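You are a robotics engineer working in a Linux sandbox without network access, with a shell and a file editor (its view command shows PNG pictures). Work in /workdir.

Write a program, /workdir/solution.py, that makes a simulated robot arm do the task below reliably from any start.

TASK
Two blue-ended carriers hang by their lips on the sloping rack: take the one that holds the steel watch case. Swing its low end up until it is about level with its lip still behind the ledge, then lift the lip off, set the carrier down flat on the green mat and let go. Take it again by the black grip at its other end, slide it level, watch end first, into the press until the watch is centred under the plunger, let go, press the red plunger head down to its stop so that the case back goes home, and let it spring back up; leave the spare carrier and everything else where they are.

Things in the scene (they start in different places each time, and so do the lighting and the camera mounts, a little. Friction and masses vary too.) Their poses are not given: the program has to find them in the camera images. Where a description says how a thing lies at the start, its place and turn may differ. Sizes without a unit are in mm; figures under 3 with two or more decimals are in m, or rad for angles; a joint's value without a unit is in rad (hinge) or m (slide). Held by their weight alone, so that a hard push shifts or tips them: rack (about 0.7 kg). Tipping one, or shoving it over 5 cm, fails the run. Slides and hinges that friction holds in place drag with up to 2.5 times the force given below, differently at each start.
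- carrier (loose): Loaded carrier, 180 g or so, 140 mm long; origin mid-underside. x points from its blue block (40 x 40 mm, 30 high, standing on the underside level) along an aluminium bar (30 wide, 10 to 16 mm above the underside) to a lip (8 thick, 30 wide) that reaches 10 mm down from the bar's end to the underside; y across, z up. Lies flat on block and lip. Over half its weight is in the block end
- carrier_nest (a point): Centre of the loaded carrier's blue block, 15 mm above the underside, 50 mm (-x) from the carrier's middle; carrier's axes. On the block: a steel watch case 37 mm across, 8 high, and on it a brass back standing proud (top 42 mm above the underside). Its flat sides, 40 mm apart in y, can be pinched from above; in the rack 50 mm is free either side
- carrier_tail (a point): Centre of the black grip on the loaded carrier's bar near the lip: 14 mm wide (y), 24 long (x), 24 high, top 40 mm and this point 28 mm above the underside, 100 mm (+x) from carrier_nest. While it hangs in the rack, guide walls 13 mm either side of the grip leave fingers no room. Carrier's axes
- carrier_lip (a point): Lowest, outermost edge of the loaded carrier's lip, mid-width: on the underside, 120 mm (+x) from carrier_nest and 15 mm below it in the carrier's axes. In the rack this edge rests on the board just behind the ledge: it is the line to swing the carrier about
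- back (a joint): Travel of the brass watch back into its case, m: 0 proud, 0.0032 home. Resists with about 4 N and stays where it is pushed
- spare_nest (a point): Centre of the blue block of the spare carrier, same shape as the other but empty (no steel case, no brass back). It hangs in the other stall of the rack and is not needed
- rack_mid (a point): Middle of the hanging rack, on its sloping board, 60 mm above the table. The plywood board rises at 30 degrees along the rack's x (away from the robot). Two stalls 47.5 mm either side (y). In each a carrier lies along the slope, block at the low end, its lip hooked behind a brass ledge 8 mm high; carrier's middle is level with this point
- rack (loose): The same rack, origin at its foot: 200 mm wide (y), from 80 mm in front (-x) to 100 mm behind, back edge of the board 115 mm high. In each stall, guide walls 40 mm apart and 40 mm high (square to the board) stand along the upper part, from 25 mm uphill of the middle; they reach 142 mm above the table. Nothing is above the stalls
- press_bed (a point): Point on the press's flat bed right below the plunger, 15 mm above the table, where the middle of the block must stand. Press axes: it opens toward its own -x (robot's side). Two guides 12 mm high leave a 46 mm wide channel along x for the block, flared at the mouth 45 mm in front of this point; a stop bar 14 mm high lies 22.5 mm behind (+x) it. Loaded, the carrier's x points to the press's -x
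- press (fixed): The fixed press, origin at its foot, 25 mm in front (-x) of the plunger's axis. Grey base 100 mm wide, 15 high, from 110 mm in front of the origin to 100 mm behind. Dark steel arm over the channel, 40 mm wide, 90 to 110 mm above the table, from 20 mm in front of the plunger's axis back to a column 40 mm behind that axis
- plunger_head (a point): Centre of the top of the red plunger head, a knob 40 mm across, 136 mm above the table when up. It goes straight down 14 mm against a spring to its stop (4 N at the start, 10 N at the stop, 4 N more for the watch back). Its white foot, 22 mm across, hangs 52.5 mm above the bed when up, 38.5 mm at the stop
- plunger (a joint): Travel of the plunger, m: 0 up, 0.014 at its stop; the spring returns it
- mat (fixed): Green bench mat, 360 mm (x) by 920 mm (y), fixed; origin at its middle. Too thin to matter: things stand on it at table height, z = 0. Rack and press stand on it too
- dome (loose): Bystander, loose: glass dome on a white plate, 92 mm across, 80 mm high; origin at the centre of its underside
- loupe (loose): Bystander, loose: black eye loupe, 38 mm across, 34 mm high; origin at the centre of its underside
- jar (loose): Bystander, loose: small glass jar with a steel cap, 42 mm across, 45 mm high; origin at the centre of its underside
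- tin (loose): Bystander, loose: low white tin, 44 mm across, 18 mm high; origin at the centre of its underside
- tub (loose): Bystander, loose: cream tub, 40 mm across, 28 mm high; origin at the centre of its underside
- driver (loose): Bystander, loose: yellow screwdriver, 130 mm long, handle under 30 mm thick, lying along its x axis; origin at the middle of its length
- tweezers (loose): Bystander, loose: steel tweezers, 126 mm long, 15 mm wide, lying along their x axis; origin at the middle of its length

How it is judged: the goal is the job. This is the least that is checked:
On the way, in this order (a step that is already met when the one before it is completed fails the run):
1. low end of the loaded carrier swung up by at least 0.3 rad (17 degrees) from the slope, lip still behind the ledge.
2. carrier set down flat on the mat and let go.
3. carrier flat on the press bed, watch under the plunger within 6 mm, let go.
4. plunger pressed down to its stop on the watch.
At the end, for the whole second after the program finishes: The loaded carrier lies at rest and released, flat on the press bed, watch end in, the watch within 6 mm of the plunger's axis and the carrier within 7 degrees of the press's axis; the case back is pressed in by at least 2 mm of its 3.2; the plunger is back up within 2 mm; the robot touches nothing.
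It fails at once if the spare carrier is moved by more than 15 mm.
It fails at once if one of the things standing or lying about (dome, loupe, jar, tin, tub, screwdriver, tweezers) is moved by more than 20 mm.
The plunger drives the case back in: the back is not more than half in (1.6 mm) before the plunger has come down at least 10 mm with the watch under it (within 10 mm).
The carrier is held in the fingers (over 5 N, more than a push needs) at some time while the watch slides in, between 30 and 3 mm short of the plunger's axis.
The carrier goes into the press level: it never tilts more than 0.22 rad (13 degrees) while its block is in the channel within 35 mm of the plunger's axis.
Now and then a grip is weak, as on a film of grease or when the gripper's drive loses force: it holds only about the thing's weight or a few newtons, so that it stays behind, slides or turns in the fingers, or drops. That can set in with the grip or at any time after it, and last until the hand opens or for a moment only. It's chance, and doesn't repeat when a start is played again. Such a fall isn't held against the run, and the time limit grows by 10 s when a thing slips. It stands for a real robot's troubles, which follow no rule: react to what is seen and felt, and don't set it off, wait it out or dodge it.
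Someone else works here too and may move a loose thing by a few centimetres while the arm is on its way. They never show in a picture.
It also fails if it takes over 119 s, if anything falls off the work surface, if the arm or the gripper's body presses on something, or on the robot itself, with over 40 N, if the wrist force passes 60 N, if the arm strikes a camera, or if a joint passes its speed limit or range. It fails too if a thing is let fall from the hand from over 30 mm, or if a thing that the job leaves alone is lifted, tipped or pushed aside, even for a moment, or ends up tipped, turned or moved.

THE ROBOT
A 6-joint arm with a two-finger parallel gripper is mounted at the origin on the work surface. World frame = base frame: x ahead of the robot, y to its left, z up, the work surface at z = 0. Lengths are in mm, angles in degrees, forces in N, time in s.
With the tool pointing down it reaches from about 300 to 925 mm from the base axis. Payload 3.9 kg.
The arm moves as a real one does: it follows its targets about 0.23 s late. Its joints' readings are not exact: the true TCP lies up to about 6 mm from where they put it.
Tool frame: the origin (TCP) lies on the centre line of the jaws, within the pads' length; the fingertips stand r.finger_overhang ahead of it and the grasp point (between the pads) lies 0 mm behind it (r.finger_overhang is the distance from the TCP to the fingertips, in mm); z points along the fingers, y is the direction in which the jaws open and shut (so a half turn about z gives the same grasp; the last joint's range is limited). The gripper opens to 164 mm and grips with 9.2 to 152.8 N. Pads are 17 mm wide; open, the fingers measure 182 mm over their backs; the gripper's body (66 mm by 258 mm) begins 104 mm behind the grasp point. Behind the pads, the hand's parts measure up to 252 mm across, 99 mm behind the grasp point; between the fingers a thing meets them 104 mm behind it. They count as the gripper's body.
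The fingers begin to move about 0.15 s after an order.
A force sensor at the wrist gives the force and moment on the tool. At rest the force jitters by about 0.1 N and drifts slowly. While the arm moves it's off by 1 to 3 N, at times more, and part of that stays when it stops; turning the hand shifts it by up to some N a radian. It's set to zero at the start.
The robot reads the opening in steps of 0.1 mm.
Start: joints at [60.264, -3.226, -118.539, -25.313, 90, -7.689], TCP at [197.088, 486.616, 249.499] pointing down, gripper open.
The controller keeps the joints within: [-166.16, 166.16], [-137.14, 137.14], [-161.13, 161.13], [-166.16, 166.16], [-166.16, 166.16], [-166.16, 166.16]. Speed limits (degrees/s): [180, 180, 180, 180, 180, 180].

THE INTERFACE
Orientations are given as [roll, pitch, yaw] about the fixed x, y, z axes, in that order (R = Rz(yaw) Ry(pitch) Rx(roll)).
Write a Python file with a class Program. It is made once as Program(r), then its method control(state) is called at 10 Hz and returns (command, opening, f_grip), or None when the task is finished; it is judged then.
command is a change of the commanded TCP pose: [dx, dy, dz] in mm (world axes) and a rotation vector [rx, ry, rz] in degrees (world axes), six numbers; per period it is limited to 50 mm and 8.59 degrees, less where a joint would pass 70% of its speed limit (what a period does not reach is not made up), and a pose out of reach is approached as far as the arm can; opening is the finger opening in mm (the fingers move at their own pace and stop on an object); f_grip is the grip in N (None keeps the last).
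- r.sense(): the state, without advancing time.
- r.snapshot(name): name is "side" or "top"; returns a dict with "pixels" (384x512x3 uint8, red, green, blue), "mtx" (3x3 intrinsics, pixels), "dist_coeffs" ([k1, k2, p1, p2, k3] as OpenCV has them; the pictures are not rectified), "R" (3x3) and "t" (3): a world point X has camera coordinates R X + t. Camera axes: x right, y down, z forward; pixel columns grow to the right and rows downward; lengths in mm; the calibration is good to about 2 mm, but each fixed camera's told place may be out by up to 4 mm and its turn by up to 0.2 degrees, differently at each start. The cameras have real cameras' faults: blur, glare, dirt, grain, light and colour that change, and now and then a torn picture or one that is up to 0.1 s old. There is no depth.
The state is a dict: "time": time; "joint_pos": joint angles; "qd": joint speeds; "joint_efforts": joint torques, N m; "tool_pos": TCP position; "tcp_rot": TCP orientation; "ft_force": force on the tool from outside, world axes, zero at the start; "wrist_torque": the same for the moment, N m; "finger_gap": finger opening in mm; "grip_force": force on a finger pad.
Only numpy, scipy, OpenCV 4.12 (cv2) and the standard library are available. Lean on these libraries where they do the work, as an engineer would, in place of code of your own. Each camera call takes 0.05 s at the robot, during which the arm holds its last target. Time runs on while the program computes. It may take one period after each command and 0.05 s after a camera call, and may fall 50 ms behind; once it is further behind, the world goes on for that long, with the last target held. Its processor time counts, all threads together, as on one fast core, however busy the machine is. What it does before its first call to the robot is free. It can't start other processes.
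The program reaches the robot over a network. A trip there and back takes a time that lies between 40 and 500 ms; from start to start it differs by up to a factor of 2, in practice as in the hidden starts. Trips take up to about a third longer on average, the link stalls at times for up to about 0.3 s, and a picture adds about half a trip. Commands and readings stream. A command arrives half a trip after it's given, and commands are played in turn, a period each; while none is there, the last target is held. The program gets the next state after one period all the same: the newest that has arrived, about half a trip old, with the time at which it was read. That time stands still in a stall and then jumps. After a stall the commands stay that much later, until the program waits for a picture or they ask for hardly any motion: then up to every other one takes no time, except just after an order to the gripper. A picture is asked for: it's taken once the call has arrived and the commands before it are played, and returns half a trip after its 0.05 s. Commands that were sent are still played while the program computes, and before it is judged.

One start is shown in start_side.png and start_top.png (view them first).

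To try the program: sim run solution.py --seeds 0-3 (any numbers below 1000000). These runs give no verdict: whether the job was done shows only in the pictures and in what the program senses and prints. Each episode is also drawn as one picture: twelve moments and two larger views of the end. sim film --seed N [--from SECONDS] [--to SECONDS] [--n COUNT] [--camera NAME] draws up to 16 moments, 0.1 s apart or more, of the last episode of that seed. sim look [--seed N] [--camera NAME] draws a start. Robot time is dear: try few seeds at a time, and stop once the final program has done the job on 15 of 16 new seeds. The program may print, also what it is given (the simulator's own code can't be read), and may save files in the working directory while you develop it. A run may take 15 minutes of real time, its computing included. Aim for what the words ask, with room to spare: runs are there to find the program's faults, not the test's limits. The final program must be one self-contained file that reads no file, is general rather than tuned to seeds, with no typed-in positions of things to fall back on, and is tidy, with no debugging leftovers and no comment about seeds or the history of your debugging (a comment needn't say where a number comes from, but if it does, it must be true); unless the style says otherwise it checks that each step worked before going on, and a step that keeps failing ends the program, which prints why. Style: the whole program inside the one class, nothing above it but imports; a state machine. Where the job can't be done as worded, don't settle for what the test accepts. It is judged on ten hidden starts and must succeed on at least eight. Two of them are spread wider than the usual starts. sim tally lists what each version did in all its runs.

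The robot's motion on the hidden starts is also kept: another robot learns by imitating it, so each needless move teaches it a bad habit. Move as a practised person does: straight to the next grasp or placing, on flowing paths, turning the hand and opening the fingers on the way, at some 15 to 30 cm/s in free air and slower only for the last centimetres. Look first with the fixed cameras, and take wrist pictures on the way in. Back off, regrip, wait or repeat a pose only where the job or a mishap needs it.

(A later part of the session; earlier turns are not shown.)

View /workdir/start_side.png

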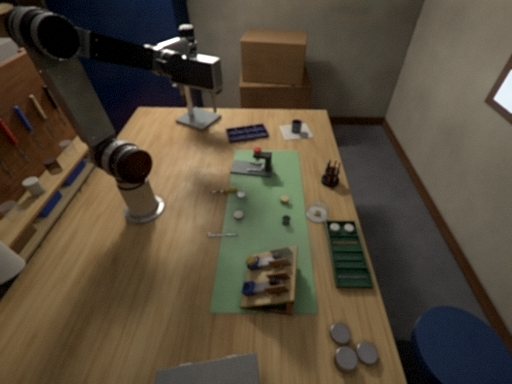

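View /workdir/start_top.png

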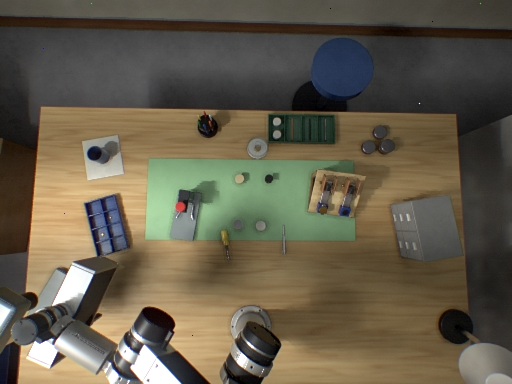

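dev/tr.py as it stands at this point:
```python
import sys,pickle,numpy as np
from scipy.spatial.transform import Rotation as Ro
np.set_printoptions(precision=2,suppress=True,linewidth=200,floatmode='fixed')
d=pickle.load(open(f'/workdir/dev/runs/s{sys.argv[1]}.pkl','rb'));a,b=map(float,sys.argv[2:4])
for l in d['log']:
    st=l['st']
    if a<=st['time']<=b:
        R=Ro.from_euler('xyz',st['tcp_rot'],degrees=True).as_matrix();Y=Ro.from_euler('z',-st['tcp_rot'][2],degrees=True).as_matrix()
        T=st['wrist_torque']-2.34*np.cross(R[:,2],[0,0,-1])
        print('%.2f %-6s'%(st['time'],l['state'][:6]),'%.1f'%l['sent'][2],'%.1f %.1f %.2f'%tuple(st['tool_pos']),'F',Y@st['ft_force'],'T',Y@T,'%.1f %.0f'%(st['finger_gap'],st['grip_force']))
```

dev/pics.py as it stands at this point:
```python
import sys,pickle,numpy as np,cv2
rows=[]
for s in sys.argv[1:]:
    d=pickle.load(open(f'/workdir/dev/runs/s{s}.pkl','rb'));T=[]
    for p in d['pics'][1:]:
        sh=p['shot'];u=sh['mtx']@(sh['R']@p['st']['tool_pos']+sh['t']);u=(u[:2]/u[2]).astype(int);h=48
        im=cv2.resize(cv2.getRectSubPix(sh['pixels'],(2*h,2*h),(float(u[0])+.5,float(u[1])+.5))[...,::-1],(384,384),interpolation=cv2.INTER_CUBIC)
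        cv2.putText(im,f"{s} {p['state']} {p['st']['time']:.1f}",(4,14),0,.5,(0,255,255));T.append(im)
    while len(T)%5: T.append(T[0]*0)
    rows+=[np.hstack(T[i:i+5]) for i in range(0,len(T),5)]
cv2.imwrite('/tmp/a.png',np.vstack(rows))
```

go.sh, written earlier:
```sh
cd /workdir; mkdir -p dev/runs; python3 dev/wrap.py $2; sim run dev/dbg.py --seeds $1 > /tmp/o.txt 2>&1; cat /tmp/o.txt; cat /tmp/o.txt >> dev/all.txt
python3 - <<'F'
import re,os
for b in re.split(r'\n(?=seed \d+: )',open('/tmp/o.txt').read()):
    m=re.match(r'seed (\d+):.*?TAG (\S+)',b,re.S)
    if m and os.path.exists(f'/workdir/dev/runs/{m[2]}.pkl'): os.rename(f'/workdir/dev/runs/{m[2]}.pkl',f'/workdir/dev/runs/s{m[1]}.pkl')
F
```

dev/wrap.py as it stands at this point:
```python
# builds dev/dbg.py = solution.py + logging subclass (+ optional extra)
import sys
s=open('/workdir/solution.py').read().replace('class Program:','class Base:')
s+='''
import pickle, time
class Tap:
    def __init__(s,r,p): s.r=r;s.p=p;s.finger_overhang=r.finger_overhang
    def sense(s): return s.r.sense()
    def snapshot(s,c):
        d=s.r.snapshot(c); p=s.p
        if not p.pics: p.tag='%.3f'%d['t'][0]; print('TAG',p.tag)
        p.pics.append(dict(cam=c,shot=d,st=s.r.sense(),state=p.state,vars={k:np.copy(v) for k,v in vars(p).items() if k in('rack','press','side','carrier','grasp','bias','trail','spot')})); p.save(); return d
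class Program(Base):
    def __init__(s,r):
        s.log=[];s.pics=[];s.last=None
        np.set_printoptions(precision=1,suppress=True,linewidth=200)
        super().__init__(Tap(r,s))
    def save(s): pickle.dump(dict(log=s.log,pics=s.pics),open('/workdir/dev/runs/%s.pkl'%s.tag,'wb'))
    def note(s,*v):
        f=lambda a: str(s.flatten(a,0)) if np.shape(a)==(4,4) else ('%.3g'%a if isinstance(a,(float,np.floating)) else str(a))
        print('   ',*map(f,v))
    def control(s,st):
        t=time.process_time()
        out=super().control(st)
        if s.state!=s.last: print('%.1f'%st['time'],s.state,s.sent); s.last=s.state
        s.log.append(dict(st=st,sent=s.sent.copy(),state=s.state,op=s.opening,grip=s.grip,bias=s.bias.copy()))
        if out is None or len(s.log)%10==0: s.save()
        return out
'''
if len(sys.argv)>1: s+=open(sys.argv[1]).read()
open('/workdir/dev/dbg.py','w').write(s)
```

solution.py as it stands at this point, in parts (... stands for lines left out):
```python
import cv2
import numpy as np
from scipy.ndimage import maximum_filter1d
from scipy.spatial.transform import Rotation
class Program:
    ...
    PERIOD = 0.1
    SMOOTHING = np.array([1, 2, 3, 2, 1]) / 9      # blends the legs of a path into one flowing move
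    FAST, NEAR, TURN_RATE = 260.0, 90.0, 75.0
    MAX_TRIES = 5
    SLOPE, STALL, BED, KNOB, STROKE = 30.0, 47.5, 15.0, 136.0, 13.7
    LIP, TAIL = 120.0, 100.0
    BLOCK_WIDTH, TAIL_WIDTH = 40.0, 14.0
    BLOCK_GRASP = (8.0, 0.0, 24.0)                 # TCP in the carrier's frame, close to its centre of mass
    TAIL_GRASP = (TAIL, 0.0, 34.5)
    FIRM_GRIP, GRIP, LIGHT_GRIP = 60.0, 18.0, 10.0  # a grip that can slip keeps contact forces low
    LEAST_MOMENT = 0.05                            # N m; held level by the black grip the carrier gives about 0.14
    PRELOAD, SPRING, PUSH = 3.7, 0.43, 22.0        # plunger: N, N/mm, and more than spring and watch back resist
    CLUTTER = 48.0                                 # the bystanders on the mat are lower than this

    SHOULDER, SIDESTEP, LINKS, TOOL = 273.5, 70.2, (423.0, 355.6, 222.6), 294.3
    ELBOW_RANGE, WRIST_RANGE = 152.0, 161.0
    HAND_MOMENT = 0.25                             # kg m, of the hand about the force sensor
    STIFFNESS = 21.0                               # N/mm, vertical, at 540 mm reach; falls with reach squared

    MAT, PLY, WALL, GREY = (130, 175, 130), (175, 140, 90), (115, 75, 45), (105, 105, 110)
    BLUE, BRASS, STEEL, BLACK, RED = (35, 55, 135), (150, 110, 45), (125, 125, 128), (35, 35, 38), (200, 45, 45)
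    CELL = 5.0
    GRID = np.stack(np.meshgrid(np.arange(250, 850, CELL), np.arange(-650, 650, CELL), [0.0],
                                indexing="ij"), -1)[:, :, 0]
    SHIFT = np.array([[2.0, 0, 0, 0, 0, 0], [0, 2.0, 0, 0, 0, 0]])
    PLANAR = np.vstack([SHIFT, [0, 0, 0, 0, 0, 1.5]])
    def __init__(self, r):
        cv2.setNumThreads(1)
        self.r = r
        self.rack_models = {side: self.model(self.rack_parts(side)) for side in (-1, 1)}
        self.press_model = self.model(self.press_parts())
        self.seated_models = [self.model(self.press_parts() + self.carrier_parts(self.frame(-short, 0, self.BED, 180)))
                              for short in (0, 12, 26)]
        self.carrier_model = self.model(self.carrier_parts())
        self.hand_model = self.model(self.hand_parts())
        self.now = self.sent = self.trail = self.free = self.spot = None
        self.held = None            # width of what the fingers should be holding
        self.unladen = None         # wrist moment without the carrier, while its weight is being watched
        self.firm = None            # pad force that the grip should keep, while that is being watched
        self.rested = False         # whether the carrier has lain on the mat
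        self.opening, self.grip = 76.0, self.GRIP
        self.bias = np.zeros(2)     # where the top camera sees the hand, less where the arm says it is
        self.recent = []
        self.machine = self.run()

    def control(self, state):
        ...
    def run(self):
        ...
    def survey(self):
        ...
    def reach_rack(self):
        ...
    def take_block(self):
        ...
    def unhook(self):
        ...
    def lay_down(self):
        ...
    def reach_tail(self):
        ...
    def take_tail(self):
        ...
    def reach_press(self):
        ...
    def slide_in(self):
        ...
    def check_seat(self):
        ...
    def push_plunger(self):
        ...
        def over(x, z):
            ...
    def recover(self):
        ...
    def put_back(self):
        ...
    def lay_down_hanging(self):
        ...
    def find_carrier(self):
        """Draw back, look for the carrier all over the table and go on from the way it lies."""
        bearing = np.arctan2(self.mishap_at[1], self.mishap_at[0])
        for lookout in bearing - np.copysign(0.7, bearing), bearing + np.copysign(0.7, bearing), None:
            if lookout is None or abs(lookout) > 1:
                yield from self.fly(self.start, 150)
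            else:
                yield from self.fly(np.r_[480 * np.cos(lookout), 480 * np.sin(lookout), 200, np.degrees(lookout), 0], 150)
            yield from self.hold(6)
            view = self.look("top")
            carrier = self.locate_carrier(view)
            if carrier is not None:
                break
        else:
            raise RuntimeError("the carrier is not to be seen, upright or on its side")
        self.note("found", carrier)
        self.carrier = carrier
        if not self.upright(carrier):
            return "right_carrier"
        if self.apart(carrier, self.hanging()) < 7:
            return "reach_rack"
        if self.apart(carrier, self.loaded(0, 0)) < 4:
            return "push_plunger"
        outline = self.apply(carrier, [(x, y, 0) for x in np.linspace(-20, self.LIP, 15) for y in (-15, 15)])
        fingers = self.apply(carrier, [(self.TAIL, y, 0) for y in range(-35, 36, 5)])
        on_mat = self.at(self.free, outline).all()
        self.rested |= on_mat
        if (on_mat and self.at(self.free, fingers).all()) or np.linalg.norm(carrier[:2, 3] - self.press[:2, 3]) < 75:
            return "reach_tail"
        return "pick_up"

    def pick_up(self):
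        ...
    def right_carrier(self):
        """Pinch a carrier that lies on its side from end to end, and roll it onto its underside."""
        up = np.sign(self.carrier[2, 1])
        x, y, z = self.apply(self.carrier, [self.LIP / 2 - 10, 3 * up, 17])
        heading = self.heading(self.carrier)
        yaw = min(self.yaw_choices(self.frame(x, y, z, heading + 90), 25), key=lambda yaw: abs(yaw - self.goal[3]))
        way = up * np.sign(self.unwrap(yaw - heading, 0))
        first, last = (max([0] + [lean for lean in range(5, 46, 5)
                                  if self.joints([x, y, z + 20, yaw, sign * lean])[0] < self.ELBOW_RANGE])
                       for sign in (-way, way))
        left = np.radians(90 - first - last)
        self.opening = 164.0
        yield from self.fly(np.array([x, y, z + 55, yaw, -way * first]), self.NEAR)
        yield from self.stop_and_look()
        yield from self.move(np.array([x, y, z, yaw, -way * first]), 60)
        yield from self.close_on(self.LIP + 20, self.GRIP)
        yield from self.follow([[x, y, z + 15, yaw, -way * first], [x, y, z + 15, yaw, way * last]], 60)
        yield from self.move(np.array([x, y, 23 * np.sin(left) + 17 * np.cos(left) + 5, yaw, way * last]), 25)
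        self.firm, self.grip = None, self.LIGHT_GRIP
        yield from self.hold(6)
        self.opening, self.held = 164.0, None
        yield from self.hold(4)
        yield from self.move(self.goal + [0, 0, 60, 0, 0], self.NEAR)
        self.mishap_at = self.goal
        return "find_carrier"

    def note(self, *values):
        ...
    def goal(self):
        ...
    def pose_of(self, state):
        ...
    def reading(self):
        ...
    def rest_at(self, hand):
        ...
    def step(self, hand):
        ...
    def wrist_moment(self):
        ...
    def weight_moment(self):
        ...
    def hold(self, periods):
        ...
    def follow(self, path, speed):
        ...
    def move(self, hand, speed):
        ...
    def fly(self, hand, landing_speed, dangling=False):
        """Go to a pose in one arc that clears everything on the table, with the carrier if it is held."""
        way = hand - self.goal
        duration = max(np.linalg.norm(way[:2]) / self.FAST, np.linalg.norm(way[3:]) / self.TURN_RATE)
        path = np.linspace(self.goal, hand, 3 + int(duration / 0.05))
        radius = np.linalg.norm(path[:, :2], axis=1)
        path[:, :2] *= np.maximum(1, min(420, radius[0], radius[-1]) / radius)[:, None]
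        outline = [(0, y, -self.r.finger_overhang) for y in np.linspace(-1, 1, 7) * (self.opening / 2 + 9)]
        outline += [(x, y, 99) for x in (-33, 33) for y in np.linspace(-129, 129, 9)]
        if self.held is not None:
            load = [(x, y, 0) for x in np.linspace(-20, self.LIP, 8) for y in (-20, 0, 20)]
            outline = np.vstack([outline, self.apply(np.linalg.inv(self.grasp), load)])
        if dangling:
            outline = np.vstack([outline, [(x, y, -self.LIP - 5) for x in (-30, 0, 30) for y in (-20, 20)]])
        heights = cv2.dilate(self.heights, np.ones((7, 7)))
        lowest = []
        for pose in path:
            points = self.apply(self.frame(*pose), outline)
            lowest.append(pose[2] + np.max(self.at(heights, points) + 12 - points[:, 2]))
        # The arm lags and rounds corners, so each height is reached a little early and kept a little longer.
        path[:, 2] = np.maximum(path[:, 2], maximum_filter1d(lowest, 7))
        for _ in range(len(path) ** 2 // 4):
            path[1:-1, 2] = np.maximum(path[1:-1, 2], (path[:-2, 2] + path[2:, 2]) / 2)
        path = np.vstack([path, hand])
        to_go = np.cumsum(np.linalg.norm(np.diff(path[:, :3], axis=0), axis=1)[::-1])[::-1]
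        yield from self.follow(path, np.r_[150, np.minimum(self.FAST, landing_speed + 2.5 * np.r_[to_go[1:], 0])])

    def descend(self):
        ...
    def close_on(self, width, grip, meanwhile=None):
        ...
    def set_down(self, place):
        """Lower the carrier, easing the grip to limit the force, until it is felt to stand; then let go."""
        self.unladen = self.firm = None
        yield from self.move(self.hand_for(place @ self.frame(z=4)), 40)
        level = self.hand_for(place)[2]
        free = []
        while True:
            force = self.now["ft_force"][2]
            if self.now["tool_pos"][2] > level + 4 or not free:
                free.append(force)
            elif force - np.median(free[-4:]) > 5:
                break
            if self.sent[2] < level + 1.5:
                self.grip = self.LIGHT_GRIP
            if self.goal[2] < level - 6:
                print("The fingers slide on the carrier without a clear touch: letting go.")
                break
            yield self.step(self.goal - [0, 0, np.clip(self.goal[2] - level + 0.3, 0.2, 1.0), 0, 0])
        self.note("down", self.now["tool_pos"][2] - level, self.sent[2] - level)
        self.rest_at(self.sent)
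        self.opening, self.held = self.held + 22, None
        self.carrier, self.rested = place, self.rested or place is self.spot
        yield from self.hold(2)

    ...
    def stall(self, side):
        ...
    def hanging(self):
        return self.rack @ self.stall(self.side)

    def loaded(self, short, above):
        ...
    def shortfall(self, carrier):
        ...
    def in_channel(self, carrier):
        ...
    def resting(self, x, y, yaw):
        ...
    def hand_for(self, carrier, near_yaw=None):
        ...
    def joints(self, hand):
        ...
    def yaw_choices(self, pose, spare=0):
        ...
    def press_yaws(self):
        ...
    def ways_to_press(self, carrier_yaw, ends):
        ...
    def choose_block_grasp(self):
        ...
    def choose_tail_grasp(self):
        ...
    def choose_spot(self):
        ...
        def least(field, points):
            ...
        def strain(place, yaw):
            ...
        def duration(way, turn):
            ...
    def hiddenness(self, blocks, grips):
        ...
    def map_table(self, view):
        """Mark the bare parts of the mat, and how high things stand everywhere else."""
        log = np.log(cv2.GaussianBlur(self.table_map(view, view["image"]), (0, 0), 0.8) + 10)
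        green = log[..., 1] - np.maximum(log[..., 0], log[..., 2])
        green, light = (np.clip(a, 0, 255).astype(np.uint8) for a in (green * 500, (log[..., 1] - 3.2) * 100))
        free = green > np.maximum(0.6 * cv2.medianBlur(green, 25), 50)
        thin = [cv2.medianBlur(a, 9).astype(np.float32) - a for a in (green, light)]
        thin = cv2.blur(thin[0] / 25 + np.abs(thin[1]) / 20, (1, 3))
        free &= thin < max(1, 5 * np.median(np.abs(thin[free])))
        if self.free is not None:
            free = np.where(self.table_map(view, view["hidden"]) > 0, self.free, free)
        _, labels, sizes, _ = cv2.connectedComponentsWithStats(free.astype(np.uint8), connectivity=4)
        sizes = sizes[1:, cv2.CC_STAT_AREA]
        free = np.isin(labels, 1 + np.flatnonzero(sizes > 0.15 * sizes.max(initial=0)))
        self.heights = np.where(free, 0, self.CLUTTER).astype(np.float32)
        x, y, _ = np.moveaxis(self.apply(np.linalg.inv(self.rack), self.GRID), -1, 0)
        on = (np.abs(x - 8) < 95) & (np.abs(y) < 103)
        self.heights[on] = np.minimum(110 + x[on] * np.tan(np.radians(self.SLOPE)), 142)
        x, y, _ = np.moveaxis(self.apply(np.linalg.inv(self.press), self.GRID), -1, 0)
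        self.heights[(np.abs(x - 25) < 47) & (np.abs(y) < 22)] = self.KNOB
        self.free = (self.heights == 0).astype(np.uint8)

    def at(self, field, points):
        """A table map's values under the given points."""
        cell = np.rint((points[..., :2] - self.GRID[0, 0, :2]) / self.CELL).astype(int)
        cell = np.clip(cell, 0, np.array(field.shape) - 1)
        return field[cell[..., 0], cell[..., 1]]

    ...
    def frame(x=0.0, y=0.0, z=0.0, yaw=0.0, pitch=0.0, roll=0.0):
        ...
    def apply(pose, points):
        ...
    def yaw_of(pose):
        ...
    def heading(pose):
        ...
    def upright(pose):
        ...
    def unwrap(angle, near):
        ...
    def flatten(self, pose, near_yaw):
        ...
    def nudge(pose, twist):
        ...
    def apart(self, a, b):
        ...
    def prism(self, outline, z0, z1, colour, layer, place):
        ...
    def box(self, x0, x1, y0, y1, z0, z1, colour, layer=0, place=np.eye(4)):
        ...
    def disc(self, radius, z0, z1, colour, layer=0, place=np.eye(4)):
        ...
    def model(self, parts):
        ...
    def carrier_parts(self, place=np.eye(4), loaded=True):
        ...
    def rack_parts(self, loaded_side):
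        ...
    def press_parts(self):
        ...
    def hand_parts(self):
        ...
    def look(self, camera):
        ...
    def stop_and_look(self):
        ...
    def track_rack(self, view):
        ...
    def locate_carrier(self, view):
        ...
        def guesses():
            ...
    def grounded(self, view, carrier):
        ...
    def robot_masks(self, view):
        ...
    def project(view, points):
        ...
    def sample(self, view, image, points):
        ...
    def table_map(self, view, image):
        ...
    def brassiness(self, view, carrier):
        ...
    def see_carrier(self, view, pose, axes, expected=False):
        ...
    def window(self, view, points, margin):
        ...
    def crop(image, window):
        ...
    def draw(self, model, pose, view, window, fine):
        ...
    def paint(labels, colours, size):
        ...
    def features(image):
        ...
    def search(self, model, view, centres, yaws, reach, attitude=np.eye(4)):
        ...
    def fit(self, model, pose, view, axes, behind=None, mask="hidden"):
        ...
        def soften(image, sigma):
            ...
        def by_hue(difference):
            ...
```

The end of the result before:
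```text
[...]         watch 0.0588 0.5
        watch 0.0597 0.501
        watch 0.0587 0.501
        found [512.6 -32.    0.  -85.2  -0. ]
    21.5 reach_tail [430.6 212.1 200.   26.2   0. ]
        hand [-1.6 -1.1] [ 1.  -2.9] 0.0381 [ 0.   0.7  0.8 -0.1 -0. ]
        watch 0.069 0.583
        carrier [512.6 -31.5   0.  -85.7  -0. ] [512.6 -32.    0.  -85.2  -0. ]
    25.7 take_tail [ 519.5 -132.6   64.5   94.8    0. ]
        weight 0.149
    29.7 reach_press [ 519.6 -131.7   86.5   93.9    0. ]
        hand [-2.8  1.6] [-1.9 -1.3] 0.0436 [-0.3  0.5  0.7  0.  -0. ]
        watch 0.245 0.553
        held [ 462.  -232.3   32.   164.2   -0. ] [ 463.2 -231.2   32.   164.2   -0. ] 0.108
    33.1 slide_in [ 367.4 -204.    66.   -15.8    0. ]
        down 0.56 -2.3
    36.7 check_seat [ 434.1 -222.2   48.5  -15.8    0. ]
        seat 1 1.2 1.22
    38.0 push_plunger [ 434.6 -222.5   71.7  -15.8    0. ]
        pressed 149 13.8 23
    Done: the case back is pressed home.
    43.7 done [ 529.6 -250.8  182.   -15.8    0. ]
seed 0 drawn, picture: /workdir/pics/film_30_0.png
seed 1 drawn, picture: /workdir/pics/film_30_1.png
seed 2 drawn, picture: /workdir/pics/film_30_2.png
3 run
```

```bash
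cd /workdir; python3 - <<'E'
s=open('solution.py').read()
def rep(a,b):
    global s
    assert a in s,a
    s=s.replace(a,b)
def between(a,b,new):
    global s
    i=s.index(a);j=s.index(b,i); s=s[:i]+new+s[j:]
between("        first, last = (max([0]","        left = np.radians",'''
        def possible(lean):
            hand = np.array([x, y, z, yaw, lean])
            return self.joints(hand + [0, 0, 20, 0, 0])[0] < self.ELBOW_RANGE and self.clearance(hand, self.BODY) > 4

        first, last = (max([0] + [lean for lean in range(5, 51, 5) if possible(sign * lean)]) for sign in (-way, way))
        last = min(last, 90 - first)
        if first + last < 50:
            raise RuntimeError("there is no room to roll the carrier upright")
''')
rep("    SHOULDER, SIDESTEP","    BODY = [(x, y, z) for x in (-33, 33) for y in range(-129, 130, 43) for z in (99, 135, 170, 205)]\n    SHOULDER, SIDESTEP")
rep("        outline += [(x, y, 99) for x in (-33, 33) for y in np.linspace(-129, 129, 9)]\n","        outline += self.BODY\n")
between("        heights = cv2.dilate(self.heights","        # The arm lags",'''        lowest = [pose[2] + 12 - self.clearance(pose, outline) for pose in path]
''')
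rep('''        self.free = (self.heights == 0).astype(np.uint8)
''','''        self.free = (self.heights == 0).astype(np.uint8)
        self.skyline = cv2.dilate(self.heights, np.ones((7, 7)))

    def clearance(self, hand, points):
        """The least height of points of the hand above whatever stands under or just beside them."""
        points = self.apply(self.frame(*hand), points)
        return np.min(points[:, 2] - self.at(self.skyline, points))
''')
rep('''        return self.rack @ self.stall(self.side)
''','''        return self.rack @ self.stall(self.side) @ self.askew
''')
rep("        self.recent = []\n","        self.askew = np.eye(4)      # how the carrier hangs, relative to the middle of its stall\n        self.recent = []\n")
rep('''        if self.apart(carrier, self.hanging()) < 7:
''','''        askew = np.linalg.inv(self.rack @ self.stall(self.side)) @ carrier
        if np.all(np.abs(askew[:3, 3]) < [6, 15, 6]) and abs(self.heading(askew)) < 12:
            self.askew = self.frame(y=askew[1, 3], yaw=np.degrees(-askew[1, 3] / self.LIP) * 0)
''')
rep(", yaw=np.degrees(-askew[1, 3] / self.LIP) * 0)",")")
rep("self.goal[2] - level + 0.3, 0.2","self.goal[2] - level - 0.3, 0.2")
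rep("level + 1.5:","level + 2.2:")
open('solution.py','w').write(s)
w=open('dev/wrap.py').read()
w=w.replace("bias=s.bias.copy()))","bias=s.bias.copy(),wm=s.weight_moment() if s.unladen is not None else None))\n        if out is None:\n            pk={}\n            for l in s.log: pk[l['state']]=max(pk.get(l['state'],0),int(np.linalg.norm(l['st']['ft_force'])))\n            print('PEAK',pk);print('WM',[int(100*l['wm']) for l in s.log if l['wm'] is not None])")
open('dev/wrap.py','w').write(w)
E
bash dev/go.sh 4-6 dev/inj.py | grep -v -e printed -e TAG -e "  press " -e survey -e " rack " -e watch
```

```text
seed 4: ran (51.85 s, 1.9 s of it while the program computed)
  peaks (forces smoothed over 0.04 s; joint_speed as a share of its limit): {'wrist_N': 34.27, 'joint_speed': 0.51}
    0.0 reach_rack [198.9 484.4 248.2  68.5   0.2]
        hand [-0.4 -0.8] [-0.4 -0.8] 0.0709 [-0.1  0.4  0.4 -0.  -0.1]
    3.7 take_block [555.3 154.5  99.3 167.2  30. ]
        spot 2.88 [580.    0.    0.  -92.8  -0. ] 87.2
    7.1 unhook [594.1 146.6  60.4 167.2  29.7]
    9.2 lay_down [563.9 152.2 163.1 166.6  -0. ]
        down 2.96 -1.1
    12.4 reach_tail [579.6  -8.   24.5  87.2   0. ]
        hand [-2.6  1.7] [-3.   0.9] 0.027 [ 0.2  0.6  0.5  0.  -0.1]
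        carrier [578.3  -4.2   0.  -91.1  -0. ] [580.    0.    0.  -92.8  -0. ]
    13.9 take_tail [572.5 -98.8  64.9  87.2   0. ]
        weight 0.128
    18.3 reach_press [ 572.2 -104.7   86.5   86.3    0. ]
    INJECT weak 18.3333
    18.9 s, reach_press: the grip has weakened
    18.9 recover [ 520.7 -132.9   94.5   50.     0. ]
        spot 1.35 [ 530.  -320.     0.  -168.4   -0. ] 11.6
    20.1 lay_down_hanging [ 508.7 -139.4   96.2   41.6    0. ]
    24.9 s, lay_down_hanging: the carrier has slipped in the fingers
    24.9 recover [ 432.  -340.1   35.1   11.6    0. ]
    26.2 find_carrier [ 432.4 -337.5   35.8   11.5    0. ]
        matches 0.712 0.503 0.553
        found [ 550.  -285.     0.  -155.4   -0. ]
    28.4 reach_tail [479.5  21.9 200.    2.6   0. ]
        hand [-2.5  3.5] [-5.5  4.4] 0.0321 [ 0.3  0.5  0.6  0.  -0.1]
        carrier [ 549.7 -285.3    0.  -157.6   -0. ] [ 550.  -285.     0.  -155.4   -0. ]
    32.9 take_tail [ 456.8 -323.6   64.8   24.6    0. ]
        weight 0.13
    37.2 reach_press [ 458.5 -325.7   86.5   24.3    0. ]
        hand [-0.5 -3.2] [-6.   1.2] 0.0453 [-0.   0.4  0.6 -0.  -0.1]
        held [ 545.4 -206.6   32.   168.3   -0. ] [ 546.3 -207.4   32.   168.3   -0. ] 0.11
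    39.7 slide_in [ 448.6 -187.2   66.   -11.7    0. ]
        down 3.57 -0.9
    42.8 check_seat [ 513.9 -198.1   49.9  -11.7    0. ]
        seat 1 1.06 1.12
    44.0 push_plunger [ 514.4 -198.2   73.1  -11.7    0. ]
        pressed 150 14.1 22.9
    Done: the case back is pressed home.
    49.9 done [ 611.4 -217.6  182.   -11.7    0. ]
    PEAK {'reach_rack': 2, 'take_block': 2, 'unhook': 6, 'lay_down': 7, 'reach_tail': 20, 'take_tail': 4, 'reach_press': 2, 'recover': 1, 'lay_down_hanging': 16, 'find_carrier': 2, 'slide_in': 18, 'check_seat': 18, 'push_plunger': 34, 'done': 6}
    WM [12, 13, 13, 13, 13, 13, 13, 12, 12, 11, 11, 11, 11, 11, 11, 11, 11, 11, 12, 12, 13, 13, 11, 11, 10]
seed 5: ran (36.32 s, 0.51 s of it while the program computed)
  peaks (forces smoothed over 0.04 s; joint_speed as a share of its limit): {'wrist_N': 38.44, 'joint_speed': 0.38}
    0.0 reach_rack [198.9 484.6 248.   67.4  -0.2]
        hand [-0.4 -2.5] [-0.4 -2.5] 0.0337 [ 0.1  0.5  0.6  0.  -0.1]
    3.3 take_block [484.3 249.   99.3 -12.  -30. ]
        spot 3.23 [540. -20.   0. -92.  -0.] -92
    6.4 unhook [523.3 243.3  60.4 -12.  -29.7]
    8.4 lay_down [493.  248.7 163.4 -12.3   0. ]
    INJECT weak 8.5583
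    9.2 s, lay_down: the grip has weakened
    9.2 recover [511.7 107.5 141.4 -53.2   0. ]
        spot 2.36 [540.  -10.    0.  -89.6  -0. ] -89.6
    10.3 lay_down_hanging [516.3  85.1 125.7 -59.6   0. ]
        down 1.29 -1.5
    15.6 reach_tail [540.1 -18.   24.1 -89.6   0. ]
        hand [-2.9  2.5] [-3.3  0. ] 0.0219 [ 0.2  0.8  0.5  0.  -0.1]
        carrier [537.9 -11.6   0.  -87.1  -0. ] [540.  -10.    0.  -89.6  -0. ]
    17.1 take_tail [ 537.9 -107.9   64.8  -89.6    0. ]
        weight 0.143
    21.0 reach_press [ 536.8 -113.5   84.4  -90.4    0. ]
        hand [-2.3  0.4] [-5.6  0.4] 0.0276 [ 0.   0.4  0.6 -0.  -0.1]
        held [ 444.9 -334.2   32.   175.8   -0. ] [ 443.7 -333.7   32.   175.8   -0. ] 0.139
    24.1 slide_in [ 344.2 -326.4   66.  -184.2    0. ]
        down 0.516 -2.3
    27.9 check_seat [ 410.3 -331.1   48.5 -184.2    0. ]
        seat 1 1.18 1.25
    29.0 push_plunger [ 411.  -331.1   71.7 -184.2    0. ]
        pressed 149 13.6 23.5
    Done: the case back is pressed home.
    34.5 done [ 511.8 -338.9  182.  -184.2    0. ]
    PEAK {'reach_rack': 2, 'take_block': 1, 'unhook': 5, 'lay_down': 3, 'recover': 3, 'lay_down_hanging': 10, 'reach_tail': 19, 'take_tail': 4, 'reach_press': 4, 'slide_in': 10, 'check_seat': 12, 'push_plunger': 38, 'done': 6}
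    WM [14, 18, 17, 17, 17, 16, 16, 16, 16, 15, 15, 14, 13, 13, 13, 13, 13, 12, 12, 12, 11, 9, 8, 8]
seed 6: stopped at 25.47 s: the force at the wrist passed 60 N (25.47 s, 0.52 s of it while the program computed)
  peaks (forces smoothed over 0.04 s; joint_speed as a share of its limit): {'wrist_N': 61.38, 'joint_speed': 0.44}
    0.0 reach_rack [198.9 484.7 247.6  67.2  -0.2]
        hand [-1.  -1.8] [-1.  -1.8] 0.119 [-0.   0.5  0.6  0.1 -0. ]
    2.9 take_block [410.7 323.6  99.4 -13.9 -30. ]
        spot 3.6 [ 540.  -130.     0.  -103.9   -0. ] -104
    6.0 unhook [450.1 315.9  60.4 -13.9 -29.7]
    7.9 lay_down [420.1 322.3 163.4 -14.1   0. ]
    The fingers slide on the carrier without a clear touch: letting go.
        down -0.441 -5.7
    14.2 reach_tail [ 538.1 -137.8   20.  -103.9    0. ]
        hand [-0.6  3.7] [-1.6  1.9] 0.0335 [ 0.2  0.7  0.5  0.  -0.1]
        carrier [ 540.2 -129.7    0.  -105.7   -0. ] [ 540.  -130.     0.  -103.9   -0. ]
    15.8 take_tail [ 515.5 -223.7   64.7 -103.9    0. ]
        weight 0.147
    20.1 reach_press [ 515.3 -227.6   86.5 -104.7    0. ]
        hand [-3.8 -2.9] [-5.4 -1. ] 0.0485 [ 0.   0.3  0.7  0.  -0.1]
        held [ 532.6 -351.6   32.   167.8   -0. ] [ 529.6 -347.4   32.   167.8   -0. ] 0.157
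    23.3 slide_in [ 432.1 -326.1   66.  -192.2    0. ]
    INJECT drop 23.625
    24.8 s, slide_in: the carrier has slipped in the fingers
    24.8 recover [ 490.  -331.6   53.5 -192.2    0. ]
seed 4 drawn, picture: /workdir/pics/film_33_4.png
seed 5 drawn, picture: /workdir/pics/film_33_5.png
seed 6 drawn, picture: /workdir/pics/film_33_6.png
3 run
```

```bash
cd /workdir; python3 dev/tr.py 6 10.6 14.9 | cut -c1-115; echo; python3 dev/tr.py 6 23.6 26 | cut -c1-115; echo;  python3 dev/tr.py 4 22.8 25.8 | cut -c1-115; python3 dev/tr.py 4 41.5 43.3 | cut -c1-115;  python3 dev/pics.py 6 4
```

View /tmp/a.png

```text
10.71 lay_do 27.3 518.8 -61.5 80.89 F [ 3.87  1.45 -3.05] T [ 0.02 -0.05  0.04] 39.8 18
10.81 lay_do 26.0 524.1 -81.0 69.97 F [ 2.55 -0.12 -3.93] T [ 0.04 -0.08  0.04] 39.8 18
10.86 lay_do 25.2 526.4 -89.9 64.90 F [ 2.43 -0.25 -1.81] T [ 0.02 -0.10  0.04] 39.8 18
10.96 lay_do 24.6 530.6 -105.6 55.89 F [ 2.36 -0.48 -1.79] T [ 0.06 -0.12  0.04] 39.8 18
11.09 lay_do 24.2 534.8 -121.1 46.23 F [ 2.10 -0.52 -1.97] T [ 0.06 -0.14  0.05] 39.8 18
11.19 lay_do 23.9 537.0 -128.3 40.62 F [ 2.20  1.02 -2.69] T [ 0.08 -0.10  0.03] 39.8 18
11.31 lay_do 23.7 538.3 -132.6 35.44 F [ 1.77  0.16 -2.53] T [ 0.04 -0.07  0.05] 39.8 18
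11.37 lay_do 23.5 538.6 -133.7 33.32 F [ 1.74 -0.24 -2.87] T [ 0.04 -0.05  0.05] 39.8 18
11.47 lay_do 23.3 539.0 -134.7 30.44 F [ 1.33 -0.65 -1.78] T [-0.01 -0.02  0.04] 40.0 10
11.59 lay_do 23.1 539.7 -135.5 28.58 F [ 0.77 -4.96 13.63] T [-1.14  0.18  0.03] 40.0 10
11.69 lay_do 22.9 541.0 -136.1 28.55 F [ 0.17 -5.81 21.57] T [-1.82  0.26  0.02] 40.0 10
11.78 lay_do 22.7 541.5 -136.3 28.27 F [ 0.37 -6.44 22.18] T [-1.83  0.15  0.01] 40.0 10
11.88 lay_do 22.5 541.6 -136.4 27.70 F [ 0.53 -6.53 21.91] T [-1.82  0.10  0.02] 40.0 10
12.00 lay_do 22.3 541.7 -136.5 27.25 F [ 0.74 -6.82 21.74] T [-1.83  0.07  0.01] 40.0 10
12.11 lay_do 22.1 541.8 -136.4 26.95 F [ 0.75 -6.82 21.70] T [-1.83  0.04  0.02] 40.0 10
12.21 lay_do 21.9 541.8 -136.5 26.75 F [ 0.87 -6.79 21.79] T [-1.84  0.03  0.02] 40.0 10
12.22 lay_do 21.7 541.9 -136.5 26.73 F [ 0.81 -6.80 21.69] T [-1.83  0.03  0.02] 40.0 10
12.40 lay_do 21.5 542.0 -136.5 26.41 F [ 0.87 -6.90 21.95] T [-1.84  0.05  0.01] 40.0 10
12.40 lay_do 21.3 542.0 -136.5 26.41 F [ 0.87 -6.90 21.95] T [-1.84  0.05  0.01] 40.0 10
12.49 lay_do 21.1 542.0 -136.6 26.24 F [ 0.90 -6.63 21.89] T [-1.83  0.04  0.02] 40.0 10
12.68 lay_do 20.9 542.1 -136.6 25.93 F [ 0.99 -6.67 21.89] T [-1.83  0.04  0.01] 40.0 10
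12.81 lay_do 20.7 542.1 -136.7 25.75 F [ 1.02 -6.60 21.75] T [-1.83  0.01  0.01] 40.0 10
12.91 lay_do 20.5 542.1 -136.7 25.59 F [ 0.99 -6.60 21.64] T [-1.82  0.01  0.02] 40.0 10
12.97 lay_do 20.3 542.1 -136.6 25.48 F [ 1.02 -6.45 21.72] T [-1.82  0.02  0.01] 40.0 10
13.07 lay_do 20.1 542.2 -136.7 25.32 F [ 0.96 -6.38 21.60] T [-1.83  0.01  0.01] 40.0 10
13.16 lay_do 19.9 542.3 -136.7 25.20 F [ 0.95 -6.52 21.52] T [-1.84 -0.00  0.00] 40.0 10
13.26 lay_do 19.7 542.3 -136.7 25.02 F [ 1.01 -6.44 21.45] T [-1.83 -0.01 -0.00] 40.0 10
13.34 lay_do 19.5 542.3 -136.7 24.88 F [ 1.10 -6.25 21.46] T [-1.82  0.01  0.01] 40.0 10
13.49 lay_do 19.3 542.4 -136.8 24.60 F [ 0.99 -6.46 21.47] T [-1.83 -0.02 -0.01] 40.0 10
13.59 lay_do 19.1 542.4 -136.9 24.47 F [ 1.06 -6.48 21.62] T [-1.84 -0.02  0.01] 40.0 10
13.71 lay_do 18.9 542.5 -136.8 24.25 F [ 1.27 -6.54 21.54] T [-1.83 -0.01  0.01] 40.0 10
13.79 lay_do 18.7 542.5 -136.8 24.08 F [ 1.35 -6.40 21.73] T [-1.84 -0.02  0.01] 40.0 10
13.89 lay_do 18.5 542.6 -136.8 23.94 F [ 1.29 -6.34 21.73] T [-1.84 -0.02  0.01] 40.0 10
14.00 lay_do 18.3 542.6 -136.9 23.72 F [ 1.24 -6.60 21.45] T [-1.83 -0.03  0.01] 40.0 10
14.10 lay_do 18.3 542.6 -136.9 23.56 F [ 1.32 -6.65 21.67] T [-1.85 -0.03  0.01] 40.0 10
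14.12 lay_do 18.3 542.7 -136.9 23.52 F [ 1.20 -6.48 21.69] T [-1.84 -0.03  0.01] 40.0 10
14.22 reach_ 20.0 542.7 -136.9 23.34 F [ 1.25 -6.50 21.64] T [-1.84 -0.02  0.01] 40.0 10
14.39 reach_ 25.3 542.7 -136.9 23.01 F [ 1.20 -6.19 21.73] T [-1.75 -0.05  0.01] 40.0 10
14.50 reach_ 35.8 542.7 -136.9 22.81 F [ 1.24 -6.11 21.74] T [-1.74 -0.06  0.01] 40.0 10
14.59 reach_ 48.0 542.7 -136.9 22.61 F [ 1.11 -6.17 21.81] T [-1.75 -0.07  0.01] 40.0 10
14.59 reach_ 58.5 542.7 -136.9 22.61 F [ 1.11 -6.17 21.81] T [-1.75 -0.07  0.01] 40.0 10
14.59 reach_ 63.8 542.7 -136.9 22.61 F [ 1.11 -6.17 21.81] T [-1.75 -0.07  0.01] 40.0 10
14.78 reach_ 65.5 542.7 -136.9 22.26 F [ 1.34 -6.25 21.81] T [-1.75 -0.08 -0.00] 40.0 10

23.62 slide_ 58.3 437.4 -325.0 66.98 F [ 1.00  0.88 -1.94] T [ 0.03 -0.19  0.02] 13.6 60
23.73 slide_ 55.4 437.4 -324.9 66.97 F [ 0.93  0.88 -1.96] T [ 0.03 -0.18  0.02] 13.6 60
23.77 slide_ 54.0 437.4 -324.9 66.95 F [ 1.03  0.79 -1.94] T [ 0.04 -0.20  0.02] 13.6 60
23.86 slide_ 53.5 437.4 -324.9 66.98 F [ 1.93  0.90 -0.70] T [-0.02 -0.27  0.07] 13.9 18
24.02 slide_ 53.5 437.6 -324.9 66.96 F [ 0.80  0.81 -2.17] T [ 0.06 -0.21 -0.00] 13.9 18
24.12 slide_ 53.5 437.9 -324.8 66.52 F [ 0.76  1.11 -1.80] T [ 0.05 -0.19  0.01] 13.9 18
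24.23 slide_ 53.5 438.8 -324.5 65.47 F [ 1.07  1.09 -1.44] T [ 0.05 -0.08  0.01] 13.9 9
24.30 slide_ 53.5 439.7 -324.0 64.27 F [1.39 0.95 0.54] T [ 0.09 -0.10 -0.01] 13.9 9
24.40 slide_ 53.5 441.3 -323.0 61.83 F [0.65 0.85 0.78] T [ 0.06 -0.00 -0.01] 16.3 0
24.52 slide_ 53.5 443.6 -321.1 57.78 F [ 1.23  0.49 -0.18] T [ 0.02 -0.05  0.02] 16.9 0

22.82 lay_do 116.8 543.9 -318.8 144.95 F [-0.42 -0.34  1.58] T [-0.17  0.05  0.00] 13.0 17
22.93 lay_do 113.3 541.9 -319.1 139.41 F [-0.39 -1.12  1.44] T [-0.27  0.17 -0.02] 13.0 17
23.03 lay_do 109.4 538.7 -319.7 135.82 F [0.04 0.02 1.76] T [-0.15  0.11 -0.01] 12.8 17
23.12 lay_do 105.3 534.6 -320.3 132.75 F [-0.76 -0.03  0.29] T [-0.06  0.06 -0.01] 12.8 17
23.21 lay_do 100.8 529.4 -321.0 130.22 F [ 0.66  1.05 -0.03] T [-0.01 -0.07 -0.00] 12.7 17
23.27 lay_do 96.1 526.1 -321.7 129.22 F [ 1.44  0.73 -0.18] T [-0.01 -0.27 -0.02] 12.7 17
23.37 lay_do 91.1 519.9 -323.4 127.69 F [ 0.53  0.21 -0.57] T [-0.11 -0.07 -0.02] 12.8 17
23.41 lay_do 85.8 517.2 -323.9 126.86 F [ 0.66  0.24 -0.26] T [-0.10 -0.06 -0.03] 12.8 17
23.51 lay_do 80.4 510.9 -325.2 124.68 F [ 0.46  0.08 -0.15] T [-0.11 -0.08 -0.02] 12.8 17
23.70 lay_do 74.6 499.1 -327.6 119.61 F [0.25 0.22 0.11] T [-0.07 -0.08 -0.03] 12.8 17
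23.80 lay_do 69.0 493.2 -328.9 116.35 F [ 0.55 -0.43  0.59] T [-0.04 -0.08 -0.03] 12.7 17
23.90 lay_do 63.7 487.4 -330.1 112.86 F [ 0.79  0.29 -0.10] T [-0.03 -0.09 -0.02] 12.7 17
24.01 lay_do 59.0 481.5 -331.4 109.21 F [0.17 1.03 0.37] T [-0.02 -0.09 -0.03] 12.6 17
24.11 lay_do 54.7 476.2 -332.6 105.14 F [0.81 0.51 0.01] T [-0.01 -0.08 -0.02] 12.5 17
24.23 lay_do 50.7 470.2 -333.7 99.57 F [0.34 0.75 0.02] T [-0.00 -0.07 -0.00] 12.4 18
24.33 lay_do 46.6 465.0 -334.7 94.07 F [ 0.26  0.76 -0.40] T [ 0.04 -0.09 -0.00] 12.2 18
24.43 lay_do 42.9 460.5 -335.6 88.88 F [ 0.79  0.31 -0.47] T [ 0.03 -0.10 -0.01] 12.2 18
24.54 lay_do 39.9 455.8 -336.5 82.92 F [-0.91  0.89 -0.58] T [-0.05  0.08 -0.00] 12.8 10
24.64 lay_do 37.8 451.9 -337.3 77.28 F [ 0.24  0.84 -0.44] T [ 0.00 -0.06 -0.00] 12.8 10
24.71 lay_do 36.5 449.6 -337.8 73.60 F [ 0.63  1.34 -0.30] T [ 0.03 -0.09  0.01] 12.8 10
24.81 lay_do 35.7 446.5 -338.4 68.23 F [ 0.27  0.41 -0.01] T [ 0.05 -0.09  0.02] 12.7 10
24.92 recove 35.1 443.8 -339.0 62.87 F [-0.32  0.30 -0.53] T [-0.04  0.06 -0.01] 4.1 0
25.01 recove 34.7 442.0 -339.4 58.71 F [-0.50 -0.14  0.28] T [-0.00 -0.00 -0.01] 0.6 0
25.10 recove 34.6 440.5 -339.7 54.78 F [ 0.49 -0.14  0.08] T [-0.01 -0.03 -0.00] 0.5 0
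25.24 recove 34.6 438.5 -340.1 48.93 F [0.17 0.77 0.08] T [-0.03 -0.02 -0.02] 0.5 0
25.34 recove 34.6 437.4 -340.3 45.24 F [ 0.18  0.31 -0.66] T [-0.02 -0.01  0.01] 0.5 0
25.43 recove 34.6 436.5 -340.4 42.31 F [ 0.20  0.37 -0.29] T [-0.02 -0.02 -0.01] 0.5 0
25.53 recove 34.6 435.9 -340.5 39.88 F [ 0.01 -0.08 -0.37] T [-0.02 -0.03 -0.00] 0.5 0
25.61 recove 34.6 435.6 -340.6 38.53 F [ 0.38  0.51 -0.17] T [-0.02 -0.03  0.00] 0.5 0
25.71 recove 34.6 435.4 -340.6 37.22 F [ 0.61  0.59 -0.11] T [-0.02 -0.04  0.00] 0.5 0
41.55 slide_ 52.4 486.0 -192.0 54.11 F [ 0.01  0.72 -0.30] T [ 0.02 -0.00  0.00] 13.9 18
41.72 slide_ 51.5 494.1 -193.6 54.04 F [-0.88  1.22 -0.79] T [0.02 0.01 0.00] 13.9 18
41.75 slide_ 50.7 495.7 -194.0 54.06 F [-0.82  1.30 -0.03] T [0.02 0.01 0.00] 13.9 18
41.81 slide_ 50.1 498.5 -194.6 54.05 F [-0.26  1.22 -0.55] T [ 0.02 -0.00 -0.01] 13.9 18
41.91 slide_ 49.7 503.2 -195.5 54.03 F [-0.29  0.34  0.13] T [0.01 0.02 0.00] 13.9 18
42.12 slide_ 49.4 512.0 -197.3 54.01 F [ 0.16  0.42 -0.27] T [ 0.02 -0.00 -0.01] 13.9 18
42.23 slide_ 49.2 515.1 -198.0 53.94 F [ 0.18  0.61 -0.43] T [ 0.01 -0.02  0.01] 13.9 18
42.28 slide_ 49.0 516.5 -198.2 53.88 F [0.16 0.28 0.00] T [ 0.03 -0.01 -0.01] 13.9 18
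42.31 slide_ 48.8 517.0 -198.4 53.88 F [0.17 0.87 0.06] T [ 0.02 -0.03  0.00] 13.9 18
42.41 slide_ 48.6 518.6 -198.7 53.55 F [-0.07  0.80 -0.35] T [ 0.02  0.01 -0.00] 13.9 18
42.59 slide_ 48.6 520.2 -199.2 53.07 F [-1.89  0.63 10.12] T [0.13 0.49 0.01] 13.9 10
42.74 slide_ 48.6 521.1 -199.6 52.77 F [-5.86  2.01 17.84] T [ 0.41  1.62 -0.00] 13.9 10
42.83 check_ 49.9 521.3 -199.6 52.38 F [-5.19  2.46 17.80] T [0.52 1.52 0.00] 13.9 10
```

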